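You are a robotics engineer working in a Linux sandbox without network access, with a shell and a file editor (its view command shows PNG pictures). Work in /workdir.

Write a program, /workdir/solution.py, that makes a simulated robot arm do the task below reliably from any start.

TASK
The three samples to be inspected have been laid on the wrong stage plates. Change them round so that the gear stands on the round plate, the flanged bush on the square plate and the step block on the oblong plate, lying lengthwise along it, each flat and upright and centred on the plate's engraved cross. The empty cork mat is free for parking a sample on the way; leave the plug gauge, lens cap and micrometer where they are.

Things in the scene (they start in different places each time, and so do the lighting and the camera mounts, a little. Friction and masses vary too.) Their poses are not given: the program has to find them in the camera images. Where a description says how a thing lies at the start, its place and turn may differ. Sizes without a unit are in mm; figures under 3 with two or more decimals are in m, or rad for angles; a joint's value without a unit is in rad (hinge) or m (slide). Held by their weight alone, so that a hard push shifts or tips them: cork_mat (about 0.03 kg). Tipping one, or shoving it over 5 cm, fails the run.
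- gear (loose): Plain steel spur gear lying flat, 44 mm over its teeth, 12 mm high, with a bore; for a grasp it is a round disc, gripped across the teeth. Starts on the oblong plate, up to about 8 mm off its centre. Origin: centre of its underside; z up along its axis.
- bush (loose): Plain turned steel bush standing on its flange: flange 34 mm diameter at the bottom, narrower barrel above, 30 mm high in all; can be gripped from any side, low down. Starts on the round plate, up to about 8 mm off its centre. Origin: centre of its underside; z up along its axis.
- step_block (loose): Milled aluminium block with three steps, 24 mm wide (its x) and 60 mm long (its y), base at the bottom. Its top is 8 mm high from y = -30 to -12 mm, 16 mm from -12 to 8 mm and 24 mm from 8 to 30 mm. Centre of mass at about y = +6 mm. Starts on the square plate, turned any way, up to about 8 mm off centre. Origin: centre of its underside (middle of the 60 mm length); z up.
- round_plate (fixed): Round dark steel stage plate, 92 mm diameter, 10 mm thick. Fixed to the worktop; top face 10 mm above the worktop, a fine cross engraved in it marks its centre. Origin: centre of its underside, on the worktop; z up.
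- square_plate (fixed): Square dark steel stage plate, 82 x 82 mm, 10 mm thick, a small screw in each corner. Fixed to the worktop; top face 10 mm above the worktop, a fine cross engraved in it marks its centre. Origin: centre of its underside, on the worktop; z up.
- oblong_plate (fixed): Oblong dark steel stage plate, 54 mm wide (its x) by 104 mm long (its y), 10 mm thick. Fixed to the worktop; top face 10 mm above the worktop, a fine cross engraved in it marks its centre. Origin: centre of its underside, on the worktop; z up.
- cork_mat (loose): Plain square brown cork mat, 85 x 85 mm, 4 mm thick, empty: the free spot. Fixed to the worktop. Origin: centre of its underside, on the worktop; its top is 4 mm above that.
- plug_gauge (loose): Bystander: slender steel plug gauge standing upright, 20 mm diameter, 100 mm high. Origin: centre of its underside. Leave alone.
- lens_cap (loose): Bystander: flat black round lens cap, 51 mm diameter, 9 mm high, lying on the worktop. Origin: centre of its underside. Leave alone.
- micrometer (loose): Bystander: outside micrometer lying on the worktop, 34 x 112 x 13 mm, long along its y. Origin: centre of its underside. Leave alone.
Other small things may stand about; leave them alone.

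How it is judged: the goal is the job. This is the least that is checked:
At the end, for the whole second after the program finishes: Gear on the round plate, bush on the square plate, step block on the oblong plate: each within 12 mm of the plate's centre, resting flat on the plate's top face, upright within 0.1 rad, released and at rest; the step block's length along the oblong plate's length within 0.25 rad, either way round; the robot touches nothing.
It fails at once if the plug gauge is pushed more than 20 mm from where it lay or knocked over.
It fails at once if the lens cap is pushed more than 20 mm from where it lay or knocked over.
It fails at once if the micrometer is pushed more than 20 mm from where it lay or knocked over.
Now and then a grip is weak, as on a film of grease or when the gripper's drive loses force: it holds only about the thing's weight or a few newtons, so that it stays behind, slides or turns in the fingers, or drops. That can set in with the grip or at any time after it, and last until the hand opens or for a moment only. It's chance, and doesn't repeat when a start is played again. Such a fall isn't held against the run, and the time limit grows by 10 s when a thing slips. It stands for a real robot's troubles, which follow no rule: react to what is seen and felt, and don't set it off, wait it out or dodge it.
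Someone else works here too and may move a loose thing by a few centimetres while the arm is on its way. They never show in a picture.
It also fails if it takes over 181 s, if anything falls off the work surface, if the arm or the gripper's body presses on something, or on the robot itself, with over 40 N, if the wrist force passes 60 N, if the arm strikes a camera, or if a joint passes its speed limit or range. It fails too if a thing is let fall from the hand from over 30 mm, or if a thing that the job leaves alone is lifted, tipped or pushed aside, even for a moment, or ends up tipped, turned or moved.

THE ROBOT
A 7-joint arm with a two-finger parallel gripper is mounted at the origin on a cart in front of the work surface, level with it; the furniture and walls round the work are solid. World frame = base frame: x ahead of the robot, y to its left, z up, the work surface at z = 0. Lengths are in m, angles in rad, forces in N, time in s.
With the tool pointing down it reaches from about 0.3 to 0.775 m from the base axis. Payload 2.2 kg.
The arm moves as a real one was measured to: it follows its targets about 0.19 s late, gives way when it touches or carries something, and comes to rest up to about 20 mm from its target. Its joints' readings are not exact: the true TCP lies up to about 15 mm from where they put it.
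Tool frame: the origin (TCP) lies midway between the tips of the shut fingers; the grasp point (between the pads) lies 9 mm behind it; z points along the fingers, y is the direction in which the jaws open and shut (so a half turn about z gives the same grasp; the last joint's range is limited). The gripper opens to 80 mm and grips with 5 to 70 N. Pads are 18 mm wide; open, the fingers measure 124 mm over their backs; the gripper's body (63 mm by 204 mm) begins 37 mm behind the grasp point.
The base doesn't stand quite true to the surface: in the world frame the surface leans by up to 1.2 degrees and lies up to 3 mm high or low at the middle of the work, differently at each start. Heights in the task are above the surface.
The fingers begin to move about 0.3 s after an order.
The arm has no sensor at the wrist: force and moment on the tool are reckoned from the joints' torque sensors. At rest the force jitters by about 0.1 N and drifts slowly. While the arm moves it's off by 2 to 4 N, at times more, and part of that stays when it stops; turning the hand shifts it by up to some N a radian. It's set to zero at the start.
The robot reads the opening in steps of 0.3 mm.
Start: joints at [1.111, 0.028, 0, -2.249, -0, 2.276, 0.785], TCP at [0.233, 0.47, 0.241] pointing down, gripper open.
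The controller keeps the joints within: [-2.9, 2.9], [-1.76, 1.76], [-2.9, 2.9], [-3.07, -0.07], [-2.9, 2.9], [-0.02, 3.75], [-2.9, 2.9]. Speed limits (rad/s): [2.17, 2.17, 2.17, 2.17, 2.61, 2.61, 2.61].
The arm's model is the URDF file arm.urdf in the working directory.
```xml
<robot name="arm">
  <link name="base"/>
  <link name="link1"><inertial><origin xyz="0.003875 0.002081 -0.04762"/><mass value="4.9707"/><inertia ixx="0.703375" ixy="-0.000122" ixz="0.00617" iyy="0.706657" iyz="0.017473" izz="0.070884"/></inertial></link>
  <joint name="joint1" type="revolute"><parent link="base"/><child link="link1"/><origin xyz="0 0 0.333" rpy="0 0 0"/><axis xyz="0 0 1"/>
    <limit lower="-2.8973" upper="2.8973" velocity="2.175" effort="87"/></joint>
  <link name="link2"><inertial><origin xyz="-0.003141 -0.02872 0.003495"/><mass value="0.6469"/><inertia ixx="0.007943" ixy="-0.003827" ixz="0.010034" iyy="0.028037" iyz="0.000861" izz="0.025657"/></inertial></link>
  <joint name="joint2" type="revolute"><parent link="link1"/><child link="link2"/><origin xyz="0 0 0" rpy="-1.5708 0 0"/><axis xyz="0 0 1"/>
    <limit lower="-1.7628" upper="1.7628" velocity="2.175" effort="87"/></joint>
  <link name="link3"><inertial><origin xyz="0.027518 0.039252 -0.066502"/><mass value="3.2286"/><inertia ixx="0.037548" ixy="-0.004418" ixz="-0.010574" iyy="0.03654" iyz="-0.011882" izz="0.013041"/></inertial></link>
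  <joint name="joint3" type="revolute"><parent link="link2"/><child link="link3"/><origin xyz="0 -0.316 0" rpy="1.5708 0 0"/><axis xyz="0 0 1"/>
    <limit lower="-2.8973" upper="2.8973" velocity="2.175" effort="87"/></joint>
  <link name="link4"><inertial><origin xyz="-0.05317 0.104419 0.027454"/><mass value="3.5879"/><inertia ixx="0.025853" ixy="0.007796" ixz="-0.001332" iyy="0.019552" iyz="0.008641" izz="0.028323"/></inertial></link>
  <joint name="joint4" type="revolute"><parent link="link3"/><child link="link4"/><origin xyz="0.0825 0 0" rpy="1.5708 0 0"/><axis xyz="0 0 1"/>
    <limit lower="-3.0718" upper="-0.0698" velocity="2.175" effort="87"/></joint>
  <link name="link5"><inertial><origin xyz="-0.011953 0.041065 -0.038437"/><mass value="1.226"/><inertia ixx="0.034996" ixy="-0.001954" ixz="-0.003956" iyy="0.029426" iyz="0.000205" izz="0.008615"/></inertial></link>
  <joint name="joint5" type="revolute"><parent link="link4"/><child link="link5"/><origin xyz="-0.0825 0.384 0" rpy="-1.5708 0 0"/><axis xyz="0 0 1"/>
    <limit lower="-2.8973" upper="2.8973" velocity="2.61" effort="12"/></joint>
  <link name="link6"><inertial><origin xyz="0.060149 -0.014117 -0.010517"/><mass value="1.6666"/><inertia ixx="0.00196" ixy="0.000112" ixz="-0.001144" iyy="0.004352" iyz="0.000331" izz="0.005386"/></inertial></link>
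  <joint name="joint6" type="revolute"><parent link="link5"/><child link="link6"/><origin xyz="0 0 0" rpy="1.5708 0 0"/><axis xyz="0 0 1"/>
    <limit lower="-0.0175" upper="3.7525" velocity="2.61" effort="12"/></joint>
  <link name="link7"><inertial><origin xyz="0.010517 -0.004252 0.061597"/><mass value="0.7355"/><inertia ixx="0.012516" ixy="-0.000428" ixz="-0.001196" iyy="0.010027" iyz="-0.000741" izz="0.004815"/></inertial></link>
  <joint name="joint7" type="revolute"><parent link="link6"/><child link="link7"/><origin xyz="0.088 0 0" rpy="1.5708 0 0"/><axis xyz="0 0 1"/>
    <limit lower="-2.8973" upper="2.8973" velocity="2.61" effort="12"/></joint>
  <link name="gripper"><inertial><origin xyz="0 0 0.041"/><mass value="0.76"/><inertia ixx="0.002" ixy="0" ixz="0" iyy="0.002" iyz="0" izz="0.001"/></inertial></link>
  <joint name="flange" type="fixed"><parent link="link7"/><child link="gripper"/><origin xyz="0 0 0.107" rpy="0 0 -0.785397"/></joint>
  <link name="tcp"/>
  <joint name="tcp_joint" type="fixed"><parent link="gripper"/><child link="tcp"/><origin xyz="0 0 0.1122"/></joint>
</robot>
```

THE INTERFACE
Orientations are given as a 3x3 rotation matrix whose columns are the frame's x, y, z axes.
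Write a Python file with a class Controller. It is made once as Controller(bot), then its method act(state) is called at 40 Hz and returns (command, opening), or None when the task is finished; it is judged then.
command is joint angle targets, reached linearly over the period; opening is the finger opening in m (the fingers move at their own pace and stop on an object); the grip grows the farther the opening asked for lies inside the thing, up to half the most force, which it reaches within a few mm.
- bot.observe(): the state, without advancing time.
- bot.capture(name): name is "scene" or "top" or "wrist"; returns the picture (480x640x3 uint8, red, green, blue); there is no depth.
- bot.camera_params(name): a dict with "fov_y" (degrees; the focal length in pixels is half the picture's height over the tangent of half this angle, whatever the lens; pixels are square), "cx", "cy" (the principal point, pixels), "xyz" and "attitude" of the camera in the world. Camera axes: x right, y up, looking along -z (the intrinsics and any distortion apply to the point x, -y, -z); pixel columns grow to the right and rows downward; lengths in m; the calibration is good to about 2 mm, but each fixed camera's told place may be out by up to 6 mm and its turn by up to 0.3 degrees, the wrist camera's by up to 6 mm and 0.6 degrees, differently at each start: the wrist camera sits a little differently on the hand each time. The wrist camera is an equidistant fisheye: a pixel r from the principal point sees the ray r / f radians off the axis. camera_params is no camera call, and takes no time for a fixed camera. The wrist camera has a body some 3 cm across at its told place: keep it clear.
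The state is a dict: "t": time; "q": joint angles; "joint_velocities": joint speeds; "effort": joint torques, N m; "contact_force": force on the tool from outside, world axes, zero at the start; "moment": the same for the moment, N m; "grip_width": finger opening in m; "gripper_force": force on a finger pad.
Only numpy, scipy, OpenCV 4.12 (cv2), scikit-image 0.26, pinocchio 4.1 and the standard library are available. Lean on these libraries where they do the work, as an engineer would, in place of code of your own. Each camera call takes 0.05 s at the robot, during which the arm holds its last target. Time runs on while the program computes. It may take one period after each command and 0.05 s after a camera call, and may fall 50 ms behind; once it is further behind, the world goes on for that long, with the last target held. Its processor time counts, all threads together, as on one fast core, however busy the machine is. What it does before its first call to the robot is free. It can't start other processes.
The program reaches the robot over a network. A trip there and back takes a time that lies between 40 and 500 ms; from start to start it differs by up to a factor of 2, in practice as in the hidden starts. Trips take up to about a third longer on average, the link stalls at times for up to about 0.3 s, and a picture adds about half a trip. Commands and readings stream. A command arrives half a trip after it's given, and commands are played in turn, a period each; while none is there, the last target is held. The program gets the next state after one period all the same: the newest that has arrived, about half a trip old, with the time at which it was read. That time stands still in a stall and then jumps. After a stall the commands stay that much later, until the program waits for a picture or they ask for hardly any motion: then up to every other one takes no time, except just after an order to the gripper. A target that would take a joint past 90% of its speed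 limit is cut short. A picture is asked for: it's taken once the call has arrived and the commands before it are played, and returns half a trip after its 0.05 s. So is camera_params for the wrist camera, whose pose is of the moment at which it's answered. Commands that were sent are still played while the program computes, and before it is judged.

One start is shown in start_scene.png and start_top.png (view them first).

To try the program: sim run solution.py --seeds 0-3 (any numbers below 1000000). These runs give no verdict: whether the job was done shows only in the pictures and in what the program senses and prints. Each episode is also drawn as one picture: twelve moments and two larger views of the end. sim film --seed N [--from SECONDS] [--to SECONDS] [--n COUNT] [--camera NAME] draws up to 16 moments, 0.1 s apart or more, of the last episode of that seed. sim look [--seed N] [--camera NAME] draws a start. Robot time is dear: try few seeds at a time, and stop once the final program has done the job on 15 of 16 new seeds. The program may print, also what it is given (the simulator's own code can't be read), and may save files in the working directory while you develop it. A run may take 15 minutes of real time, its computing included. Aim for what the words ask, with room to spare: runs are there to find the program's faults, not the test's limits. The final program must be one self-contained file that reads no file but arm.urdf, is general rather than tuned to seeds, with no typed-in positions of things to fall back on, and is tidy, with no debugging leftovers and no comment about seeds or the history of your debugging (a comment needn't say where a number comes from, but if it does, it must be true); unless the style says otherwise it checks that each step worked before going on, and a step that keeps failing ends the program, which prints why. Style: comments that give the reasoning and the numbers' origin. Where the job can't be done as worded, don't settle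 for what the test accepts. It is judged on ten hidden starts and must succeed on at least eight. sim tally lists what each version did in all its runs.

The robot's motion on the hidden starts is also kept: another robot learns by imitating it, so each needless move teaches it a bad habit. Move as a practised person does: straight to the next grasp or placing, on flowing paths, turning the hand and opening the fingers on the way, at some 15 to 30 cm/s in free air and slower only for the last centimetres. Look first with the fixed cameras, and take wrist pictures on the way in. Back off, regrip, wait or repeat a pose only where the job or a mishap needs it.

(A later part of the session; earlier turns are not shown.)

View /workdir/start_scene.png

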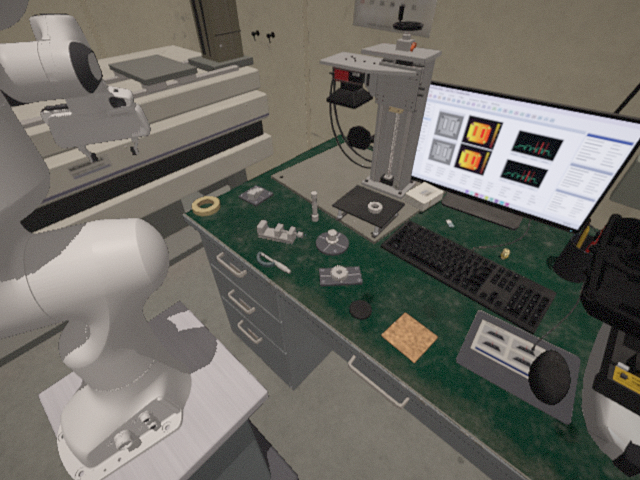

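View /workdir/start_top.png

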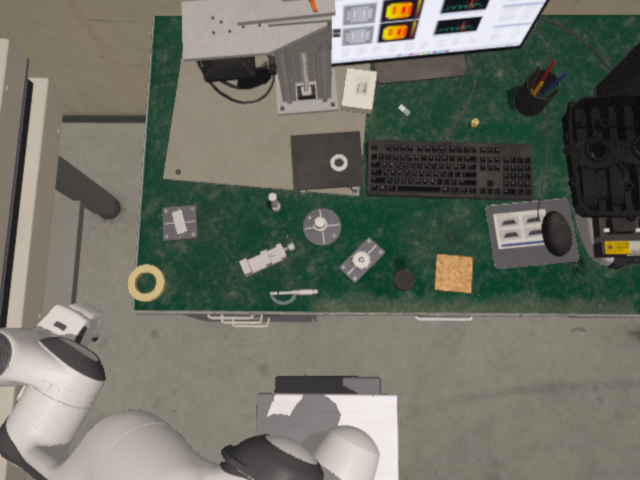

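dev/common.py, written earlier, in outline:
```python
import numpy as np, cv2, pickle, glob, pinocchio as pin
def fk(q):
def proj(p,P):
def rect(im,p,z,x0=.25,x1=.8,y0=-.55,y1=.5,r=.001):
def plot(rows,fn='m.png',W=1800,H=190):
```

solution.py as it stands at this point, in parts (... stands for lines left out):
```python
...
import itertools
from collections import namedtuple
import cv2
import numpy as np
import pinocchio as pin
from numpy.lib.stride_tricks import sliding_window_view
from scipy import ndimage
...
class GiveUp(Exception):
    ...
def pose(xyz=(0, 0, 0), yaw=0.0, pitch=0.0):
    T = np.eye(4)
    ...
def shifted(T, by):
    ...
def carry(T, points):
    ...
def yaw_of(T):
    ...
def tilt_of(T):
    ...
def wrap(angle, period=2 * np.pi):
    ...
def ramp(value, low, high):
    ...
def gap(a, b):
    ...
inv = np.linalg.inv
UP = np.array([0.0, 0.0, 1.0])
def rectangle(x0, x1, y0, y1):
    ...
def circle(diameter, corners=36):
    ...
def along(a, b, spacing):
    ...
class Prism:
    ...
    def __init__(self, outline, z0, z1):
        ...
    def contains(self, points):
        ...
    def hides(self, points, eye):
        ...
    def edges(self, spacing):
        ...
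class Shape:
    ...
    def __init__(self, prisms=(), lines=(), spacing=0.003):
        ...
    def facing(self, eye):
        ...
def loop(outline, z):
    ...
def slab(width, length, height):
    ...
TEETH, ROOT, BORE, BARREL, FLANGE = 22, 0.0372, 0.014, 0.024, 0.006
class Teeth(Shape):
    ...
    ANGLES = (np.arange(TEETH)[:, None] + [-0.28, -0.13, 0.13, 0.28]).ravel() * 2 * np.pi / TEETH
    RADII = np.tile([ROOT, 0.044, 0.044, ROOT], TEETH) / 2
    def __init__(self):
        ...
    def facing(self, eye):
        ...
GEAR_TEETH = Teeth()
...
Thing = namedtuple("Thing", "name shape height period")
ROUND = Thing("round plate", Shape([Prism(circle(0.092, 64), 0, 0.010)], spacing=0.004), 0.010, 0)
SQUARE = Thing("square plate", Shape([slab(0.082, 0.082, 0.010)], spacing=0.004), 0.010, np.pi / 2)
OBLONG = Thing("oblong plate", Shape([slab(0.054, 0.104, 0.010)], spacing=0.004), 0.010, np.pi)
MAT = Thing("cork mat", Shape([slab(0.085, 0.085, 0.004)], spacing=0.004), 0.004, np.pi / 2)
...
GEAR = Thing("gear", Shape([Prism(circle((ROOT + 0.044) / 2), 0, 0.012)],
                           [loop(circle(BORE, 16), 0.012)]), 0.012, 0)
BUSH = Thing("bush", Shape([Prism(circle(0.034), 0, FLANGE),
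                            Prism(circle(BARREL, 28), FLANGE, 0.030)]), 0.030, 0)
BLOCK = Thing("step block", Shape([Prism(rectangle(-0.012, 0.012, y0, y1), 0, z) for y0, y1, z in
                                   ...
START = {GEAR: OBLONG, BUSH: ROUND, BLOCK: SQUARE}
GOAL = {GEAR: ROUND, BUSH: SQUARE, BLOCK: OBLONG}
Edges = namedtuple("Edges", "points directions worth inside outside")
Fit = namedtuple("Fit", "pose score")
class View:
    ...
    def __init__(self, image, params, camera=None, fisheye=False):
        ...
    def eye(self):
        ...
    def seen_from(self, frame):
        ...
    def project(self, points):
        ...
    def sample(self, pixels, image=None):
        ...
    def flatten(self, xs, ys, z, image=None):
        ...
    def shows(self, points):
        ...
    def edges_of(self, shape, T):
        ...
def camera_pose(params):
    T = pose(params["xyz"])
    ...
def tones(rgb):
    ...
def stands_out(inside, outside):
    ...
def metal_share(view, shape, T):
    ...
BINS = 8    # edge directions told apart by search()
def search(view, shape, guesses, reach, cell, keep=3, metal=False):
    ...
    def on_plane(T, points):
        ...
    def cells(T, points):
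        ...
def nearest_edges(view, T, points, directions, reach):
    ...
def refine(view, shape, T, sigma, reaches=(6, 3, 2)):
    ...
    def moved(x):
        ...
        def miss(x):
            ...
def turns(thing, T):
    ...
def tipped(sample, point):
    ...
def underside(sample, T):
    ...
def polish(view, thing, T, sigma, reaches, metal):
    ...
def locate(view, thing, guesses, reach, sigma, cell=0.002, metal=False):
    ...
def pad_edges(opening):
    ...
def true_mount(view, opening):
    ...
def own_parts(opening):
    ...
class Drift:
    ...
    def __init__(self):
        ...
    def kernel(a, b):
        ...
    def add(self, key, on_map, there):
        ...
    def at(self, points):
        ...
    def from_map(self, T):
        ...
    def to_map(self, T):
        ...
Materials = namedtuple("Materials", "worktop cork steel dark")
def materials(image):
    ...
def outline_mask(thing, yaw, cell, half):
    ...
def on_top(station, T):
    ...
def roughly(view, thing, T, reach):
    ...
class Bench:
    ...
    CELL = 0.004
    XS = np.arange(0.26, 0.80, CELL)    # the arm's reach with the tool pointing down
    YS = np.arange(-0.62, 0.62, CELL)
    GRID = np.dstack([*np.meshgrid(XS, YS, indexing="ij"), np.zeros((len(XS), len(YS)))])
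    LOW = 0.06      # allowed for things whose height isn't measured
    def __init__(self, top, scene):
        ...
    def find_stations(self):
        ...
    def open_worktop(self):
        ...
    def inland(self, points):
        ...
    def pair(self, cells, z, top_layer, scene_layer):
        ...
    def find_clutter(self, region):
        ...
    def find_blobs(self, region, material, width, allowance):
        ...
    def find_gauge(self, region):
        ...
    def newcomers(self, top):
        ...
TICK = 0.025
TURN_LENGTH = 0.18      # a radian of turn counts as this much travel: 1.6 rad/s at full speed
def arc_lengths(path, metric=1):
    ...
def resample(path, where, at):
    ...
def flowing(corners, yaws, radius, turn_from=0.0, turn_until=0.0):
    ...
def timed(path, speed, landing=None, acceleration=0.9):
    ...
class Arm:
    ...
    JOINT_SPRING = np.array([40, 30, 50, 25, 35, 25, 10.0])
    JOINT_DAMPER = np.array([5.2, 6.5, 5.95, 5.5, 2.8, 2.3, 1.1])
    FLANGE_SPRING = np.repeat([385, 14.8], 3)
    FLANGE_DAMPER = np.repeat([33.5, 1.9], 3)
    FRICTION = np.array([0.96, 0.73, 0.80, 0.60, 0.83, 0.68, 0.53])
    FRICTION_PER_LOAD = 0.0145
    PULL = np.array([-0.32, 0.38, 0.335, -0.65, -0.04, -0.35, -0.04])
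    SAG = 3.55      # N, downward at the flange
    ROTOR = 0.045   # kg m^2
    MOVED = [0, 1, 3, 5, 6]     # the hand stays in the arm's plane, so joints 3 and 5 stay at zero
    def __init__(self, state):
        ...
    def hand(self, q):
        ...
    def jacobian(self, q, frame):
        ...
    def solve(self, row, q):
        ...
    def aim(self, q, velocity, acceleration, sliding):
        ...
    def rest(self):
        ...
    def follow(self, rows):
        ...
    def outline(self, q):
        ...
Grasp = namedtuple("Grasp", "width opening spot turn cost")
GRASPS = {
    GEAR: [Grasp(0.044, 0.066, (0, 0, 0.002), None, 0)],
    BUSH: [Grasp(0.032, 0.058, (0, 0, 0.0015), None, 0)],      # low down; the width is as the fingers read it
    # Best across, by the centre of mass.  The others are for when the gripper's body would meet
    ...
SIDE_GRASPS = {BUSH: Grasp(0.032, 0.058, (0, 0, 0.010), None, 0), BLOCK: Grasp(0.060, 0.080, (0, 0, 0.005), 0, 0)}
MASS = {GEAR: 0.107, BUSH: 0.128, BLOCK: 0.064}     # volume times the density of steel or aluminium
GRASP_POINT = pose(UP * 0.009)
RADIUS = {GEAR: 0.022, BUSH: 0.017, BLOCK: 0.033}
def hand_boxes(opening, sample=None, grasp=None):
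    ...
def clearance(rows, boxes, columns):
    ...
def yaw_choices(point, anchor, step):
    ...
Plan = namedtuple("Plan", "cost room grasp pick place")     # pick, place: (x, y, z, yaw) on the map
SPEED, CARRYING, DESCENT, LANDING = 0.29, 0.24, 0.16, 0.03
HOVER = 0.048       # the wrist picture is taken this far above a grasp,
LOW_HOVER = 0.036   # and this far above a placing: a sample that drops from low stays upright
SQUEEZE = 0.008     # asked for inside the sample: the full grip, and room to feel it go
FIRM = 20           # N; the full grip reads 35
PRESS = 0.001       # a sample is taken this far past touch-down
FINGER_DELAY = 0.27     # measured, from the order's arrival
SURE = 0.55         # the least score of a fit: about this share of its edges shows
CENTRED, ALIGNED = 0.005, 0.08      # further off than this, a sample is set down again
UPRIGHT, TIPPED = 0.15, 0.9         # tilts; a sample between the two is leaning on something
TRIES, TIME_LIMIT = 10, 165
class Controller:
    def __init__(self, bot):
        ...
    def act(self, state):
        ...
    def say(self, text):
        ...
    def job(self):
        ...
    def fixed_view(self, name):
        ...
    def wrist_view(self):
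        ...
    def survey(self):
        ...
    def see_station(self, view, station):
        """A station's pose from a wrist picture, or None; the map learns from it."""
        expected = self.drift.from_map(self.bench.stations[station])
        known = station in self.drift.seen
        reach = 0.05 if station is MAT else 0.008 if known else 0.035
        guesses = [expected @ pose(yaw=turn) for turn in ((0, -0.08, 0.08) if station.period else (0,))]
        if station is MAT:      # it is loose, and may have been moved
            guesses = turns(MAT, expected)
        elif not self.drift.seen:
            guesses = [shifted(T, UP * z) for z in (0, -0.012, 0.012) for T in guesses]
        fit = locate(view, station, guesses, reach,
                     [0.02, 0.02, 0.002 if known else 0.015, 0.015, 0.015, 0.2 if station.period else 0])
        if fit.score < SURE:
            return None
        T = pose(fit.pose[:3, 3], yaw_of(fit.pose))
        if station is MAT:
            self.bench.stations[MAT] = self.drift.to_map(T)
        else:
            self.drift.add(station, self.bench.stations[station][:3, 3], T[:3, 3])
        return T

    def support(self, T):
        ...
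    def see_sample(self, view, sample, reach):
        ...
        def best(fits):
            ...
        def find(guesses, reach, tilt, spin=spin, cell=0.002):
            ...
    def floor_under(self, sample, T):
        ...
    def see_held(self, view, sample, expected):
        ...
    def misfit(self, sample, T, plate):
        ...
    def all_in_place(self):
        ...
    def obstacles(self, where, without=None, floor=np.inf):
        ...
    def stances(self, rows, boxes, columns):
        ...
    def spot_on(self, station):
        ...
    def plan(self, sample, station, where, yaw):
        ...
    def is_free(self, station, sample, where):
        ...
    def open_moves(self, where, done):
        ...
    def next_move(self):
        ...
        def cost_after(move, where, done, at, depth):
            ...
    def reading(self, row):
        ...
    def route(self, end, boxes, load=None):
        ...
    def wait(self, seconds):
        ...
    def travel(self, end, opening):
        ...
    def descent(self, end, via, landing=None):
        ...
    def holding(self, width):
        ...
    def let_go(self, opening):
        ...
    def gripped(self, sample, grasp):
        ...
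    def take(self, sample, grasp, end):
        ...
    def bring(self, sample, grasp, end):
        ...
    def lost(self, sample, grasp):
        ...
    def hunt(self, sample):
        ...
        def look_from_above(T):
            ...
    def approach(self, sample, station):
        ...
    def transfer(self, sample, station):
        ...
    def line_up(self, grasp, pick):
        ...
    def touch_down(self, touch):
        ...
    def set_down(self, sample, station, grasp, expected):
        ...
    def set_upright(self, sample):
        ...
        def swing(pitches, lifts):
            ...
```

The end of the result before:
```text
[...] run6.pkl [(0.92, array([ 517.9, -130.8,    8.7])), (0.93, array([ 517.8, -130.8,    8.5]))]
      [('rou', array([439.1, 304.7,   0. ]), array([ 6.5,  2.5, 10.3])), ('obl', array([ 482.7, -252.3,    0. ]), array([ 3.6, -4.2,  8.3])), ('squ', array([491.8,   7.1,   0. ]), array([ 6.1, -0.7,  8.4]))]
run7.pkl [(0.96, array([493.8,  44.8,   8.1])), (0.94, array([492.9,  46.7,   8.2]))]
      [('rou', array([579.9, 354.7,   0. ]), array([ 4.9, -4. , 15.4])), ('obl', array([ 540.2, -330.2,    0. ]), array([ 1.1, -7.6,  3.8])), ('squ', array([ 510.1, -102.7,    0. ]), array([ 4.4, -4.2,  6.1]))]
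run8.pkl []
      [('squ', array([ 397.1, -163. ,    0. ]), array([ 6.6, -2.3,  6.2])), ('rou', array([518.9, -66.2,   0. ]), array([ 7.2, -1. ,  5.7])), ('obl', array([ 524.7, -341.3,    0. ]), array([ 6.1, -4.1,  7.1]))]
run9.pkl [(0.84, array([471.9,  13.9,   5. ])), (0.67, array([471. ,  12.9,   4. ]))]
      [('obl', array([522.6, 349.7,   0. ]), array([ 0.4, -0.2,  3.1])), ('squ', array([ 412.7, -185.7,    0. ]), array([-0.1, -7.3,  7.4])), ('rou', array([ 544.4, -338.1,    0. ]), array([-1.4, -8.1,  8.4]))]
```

```bash
cd /workdir && python - <<'E'
exec(open('dev/ed.py').read())
between("        known = station in self.drift.seen\n","        T = pose(fit.pose[:3, 3], yaw_of(fit.pose))",'''        known = station in self.drift.seen
        sigma = [0.02, 0.02, 0.002 if known else 0.015, 0.015, 0.015, 0.2 if station.period else 0]
        guesses = [expected @ pose(yaw=turn) for turn in ((0, -0.08, 0.08) if station.period else (0,))]
        if station is MAT:      # it is loose, and may have been moved
            guesses = turns(MAT, expected)
        fit = locate(view, station, guesses, 0.05 if station is MAT else 0.008 if known else 0.035, sigma)
        if not known:
            # Part of an outline fits at any distance, so other heights are tried for the rest of it.
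            level = pose((*fit.pose[:2, 3], expected[2, 3]), yaw_of(fit.pose))
            heights = [shifted(level, UP * z) for z in np.linspace(-0.018, 0.018, 13)]
            other = locate(view, station, heights, 0.016, sigma, cell=0.0015)
            if other.score > fit.score + 0.02:
                fit = other
        if fit.score < SURE:
            return None
''')
save()
E
cd dev; cat > st.py <<'E'
from common import *
import sys,os,time
os.chdir('/workdir');exec(open('solution.py').read());os.chdir('dev')
TH={t.name:t for t in [ROUND,SQUARE,OBLONG,MAT,GEAR,BUSH,BLOCK]};rng=np.random.default_rng(0);R={}
class Bn:pass
for f in sorted(glob.glob('run*.pkl')):
    d=pickle.load(open(f,'rb'))
    best={}
    for n,T,sc,cam,ng in d['fits']:
        if TH[n] not in GOAL and sc>best.get(n,(0,))[0]:best[n]=(sc,T)
    for k,P in enumerate(d['pics']):
        if k<3 or P['n']!='wrist':continue
        nx=d['pics'][k+1]['nfit'] if k+1<len(d['pics']) else 999;held=None;seen=set()
        for n,T,sc,cam,ng in d['fits'][P['nfit']:nx]:
            th=TH[n]
            if th in GOAL:
                if np.linalg.norm(T[:3,3])<.1:held=(th,T)
                continue
            if sc<.5 or n in seen:continue
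            seen.add(n);T=best[n][1]
            v=View(P['im'],d['lens'],cam,True);hand=cam@inv(d['mount']);v.blockers=[(hand,p) for p in own_parts(P['st']['grip_width'])]
            if held:v.blockers+=[(hand@held[1],p) for p in held[0].shape.prisms]
            for dz in (-.015,-.007,.007,.015):
                c=Controller.__new__(Controller);c.drift=Drift();c.bench=Bn();c.bench.stations={th:pose(T[:3,3]+[*rng.uniform(-.018,.018,2),dz],yaw_of(T)+rng.uniform(-.04,.04))}
                t=time.process_time();g=c.see_station(v,th);t=time.process_time()-t
                e=(99,99) if g is None else (gap(g,T)*1000,(g[2,3]-T[2,3])*1000)
                R.setdefault((n,held is not None),[]).append((e[0],abs(e[1]),t))
                if e[0]>2.5 or abs(e[1])>2.5:print(f,k,n,held and held[0].name,dz,np.round(e,1))
for k in sorted(R):a=np.array(R[k]);print(k,len(a),np.median(a,0).round(2),a.max(0).round(2))
E
OMP_NUM_THREADS=1 python st.py
```

```text
run1.pkl 8 oblong plate step block -0.015 [ 41.6 -24.7]
run24.pkl 4 cork mat gear -0.015 [6.3 0.2]
run24.pkl 4 cork mat gear -0.007 [6.3 0.2]
run24.pkl 4 cork mat gear 0.007 [6.3 0.2]
run24.pkl 4 cork mat gear 0.015 [6.3 0.2]
run3.pkl 8 oblong plate None -0.015 [1.5 2.6]
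run3.pkl 8 oblong plate None -0.007 [1.4 2.6]
run3.pkl 8 oblong plate None 0.007 [1.5 2.6]
run3.pkl 8 oblong plate None 0.015 [42.9 25.3]
run7.pkl 8 oblong plate step block -0.015 [ 2.6 -0.3]
run7.pkl 8 oblong plate step block -0.007 [33.4 -1.2]
run7.pkl 8 oblong plate step block 0.007 [ 2.6 -0.3]
run7.pkl 8 oblong plate step block 0.015 [33.4 -1.1]
('cork mat', False) 56 [0.05 0.01 0.03] [2.12 0.94 0.04]
('cork mat', True) 52 [0.24 0.22 0.03] [6.27 0.74 0.04]
('oblong plate', False) 84 [0.39 0.18 0.03] [42.9  25.27  0.04]
('oblong plate', True) 60 [0.24 0.26 0.02] [41.61 24.72  0.03]
('round plate', False) 116 [0.3  0.06 0.02] [1.22 0.48 0.03]
('round plate', True) 56 [0.41 0.16 0.02] [1.82 0.67 0.03]
('square plate', False) 100 [0.2  0.08 0.03] [1.85 0.52 0.03]
('square plate', True) 60 [0.06 0.08 0.03] [1.39 0.76 0.03]
```

```bash
cd /workdir/dev; python - <<'E'
s=open('st.py').read()
s=s.replace("R={}\n","R={};IM=[];LF=[];_l=locate\ndef locate(*a,**k):\n    f=_l(*a,**k);LF.append(f);return f\n")
s=s.replace("if e[0]>2.5 or abs(e[1])>2.5:print(f,k,n,held and held[0].name,dz,np.round(e,1))","""if e[0]>7 or abs(e[1])>3:
                    print(f,k,n,held and held[0].name,dz,np.round(e,1),[round(x.score,2) for x in LF[-2:]],sc);im=v.image.copy()
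                    for u in v.project(carry(LF[-1].pose,v.edges_of(th.shape,LF[-1].pose)[0])):cv2.circle(im,tuple(np.int32(u)),1,(255,0,0),-1)
                    IM.append(im)""")
s+="if IM:montage(IM[:6],3,'m.png')\n"
open('st.py','w').write(s)
E
OMP_NUM_THREADS=1 python st.py | head -5
```

View /workdir/dev/m.png

```text
run1.pkl 8 oblong plate step block -0.015 [ 41.6 -24.7] [np.float32(0.87), np.float32(0.88)] 0.931506872177124
run3.pkl 8 oblong plate None 0.015 [42.9 25.3] [np.float32(0.7), np.float32(0.73)] 0.6310392022132874
run7.pkl 8 oblong plate step block -0.007 [33.4 -1.2] [np.float32(0.82), np.float32(0.82)] 0.853496253490448
run7.pkl 8 oblong plate step block 0.015 [33.4 -1.1] [np.float32(0.74), np.float32(0.82)] 0.853496253490448
('cork mat', False) 56 [0.05 0.01 0.03] [2.12 0.94 0.04]
```

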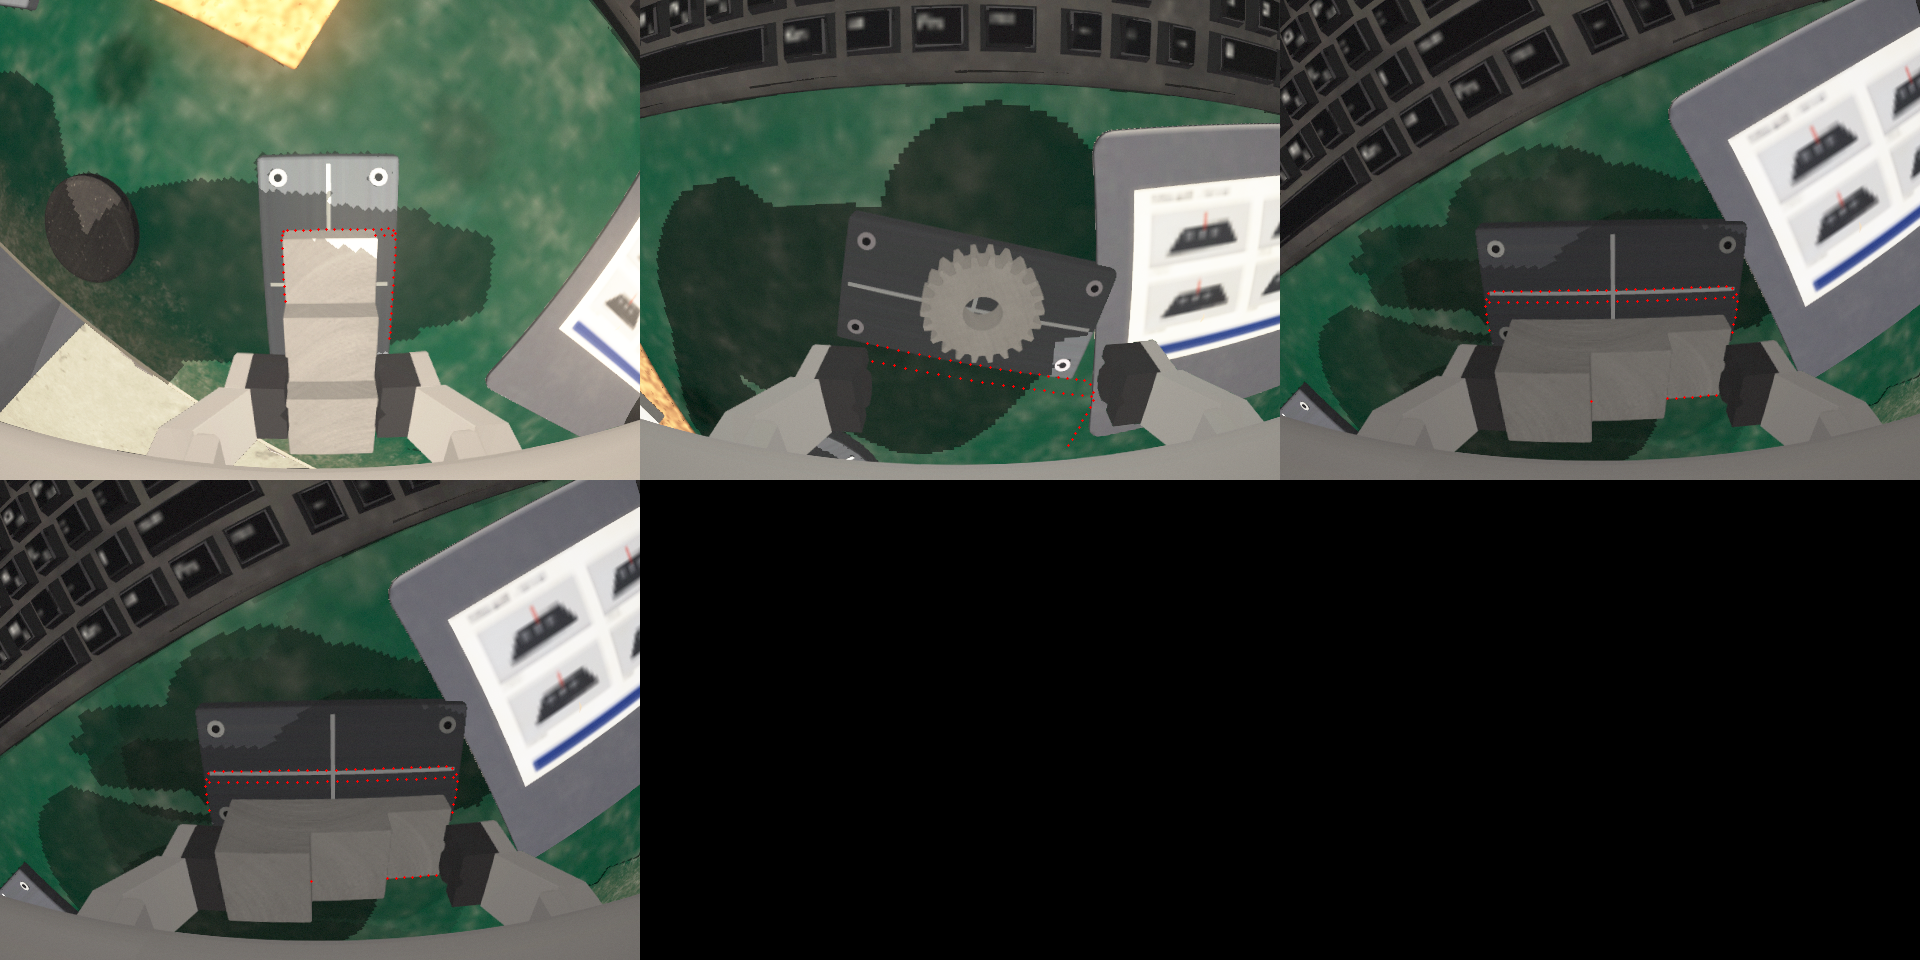

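```bash
cd /workdir/dev; cat > cr.py <<'E'
from common import *
import sys,os,time
os.chdir('/workdir');exec(open('solution.py').read());os.chdir('dev')
TH={t.name:t for t in [ROUND,SQUARE,OBLONG,MAT,GEAR,BUSH,BLOCK]};IM={};S={}
for f in sorted(glob.glob('run*.pkl')):
    d=pickle.load(open(f,'rb'))
    for k,P in enumerate(d['pics']):
        if k<3 or P['n']!='wrist':continue
        nx=d['pics'][k+1]['nfit'] if k+1<len(d['pics']) else 999
        for n,T,sc,cam,ng in d['fits'][P['nfit']:nx]:
            if 'plate' in n:S.setdefault(n,[]).append(round(sc,2))
            if 'plate' in n and sc>.95:
                v=View(P['im'],d['lens'],cam,True).seen_from(T);g=np.arange(-.06,.06,.00025)
                im=v.flatten(g,g,.01);cv2.line(im,(240,0),(240,480),(255,0,0));cv2.line(im,(0,240),(480,240),(255,0,0));IM.setdefault(n,[]).append(im)
for n in S:print(n,sorted(S[n])[:10])
montage(sum([v[:4] for v in IM.values()],[]),4,'m.png')
E
python cr.py
```

View /workdir/dev/m.png

```text
round plate [0.74, 0.78, 0.78, 0.79, 0.8, 0.8, 0.8, 0.8, 0.83, 0.86]
oblong plate [0.63, 0.83, 0.85, 0.86, 0.86, 0.87, 0.88, 0.88, 0.9, 0.91]
square plate [0.65, 0.7, 0.72, 0.81, 0.89, 0.89, 0.9, 0.9, 0.91, 0.91]
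```

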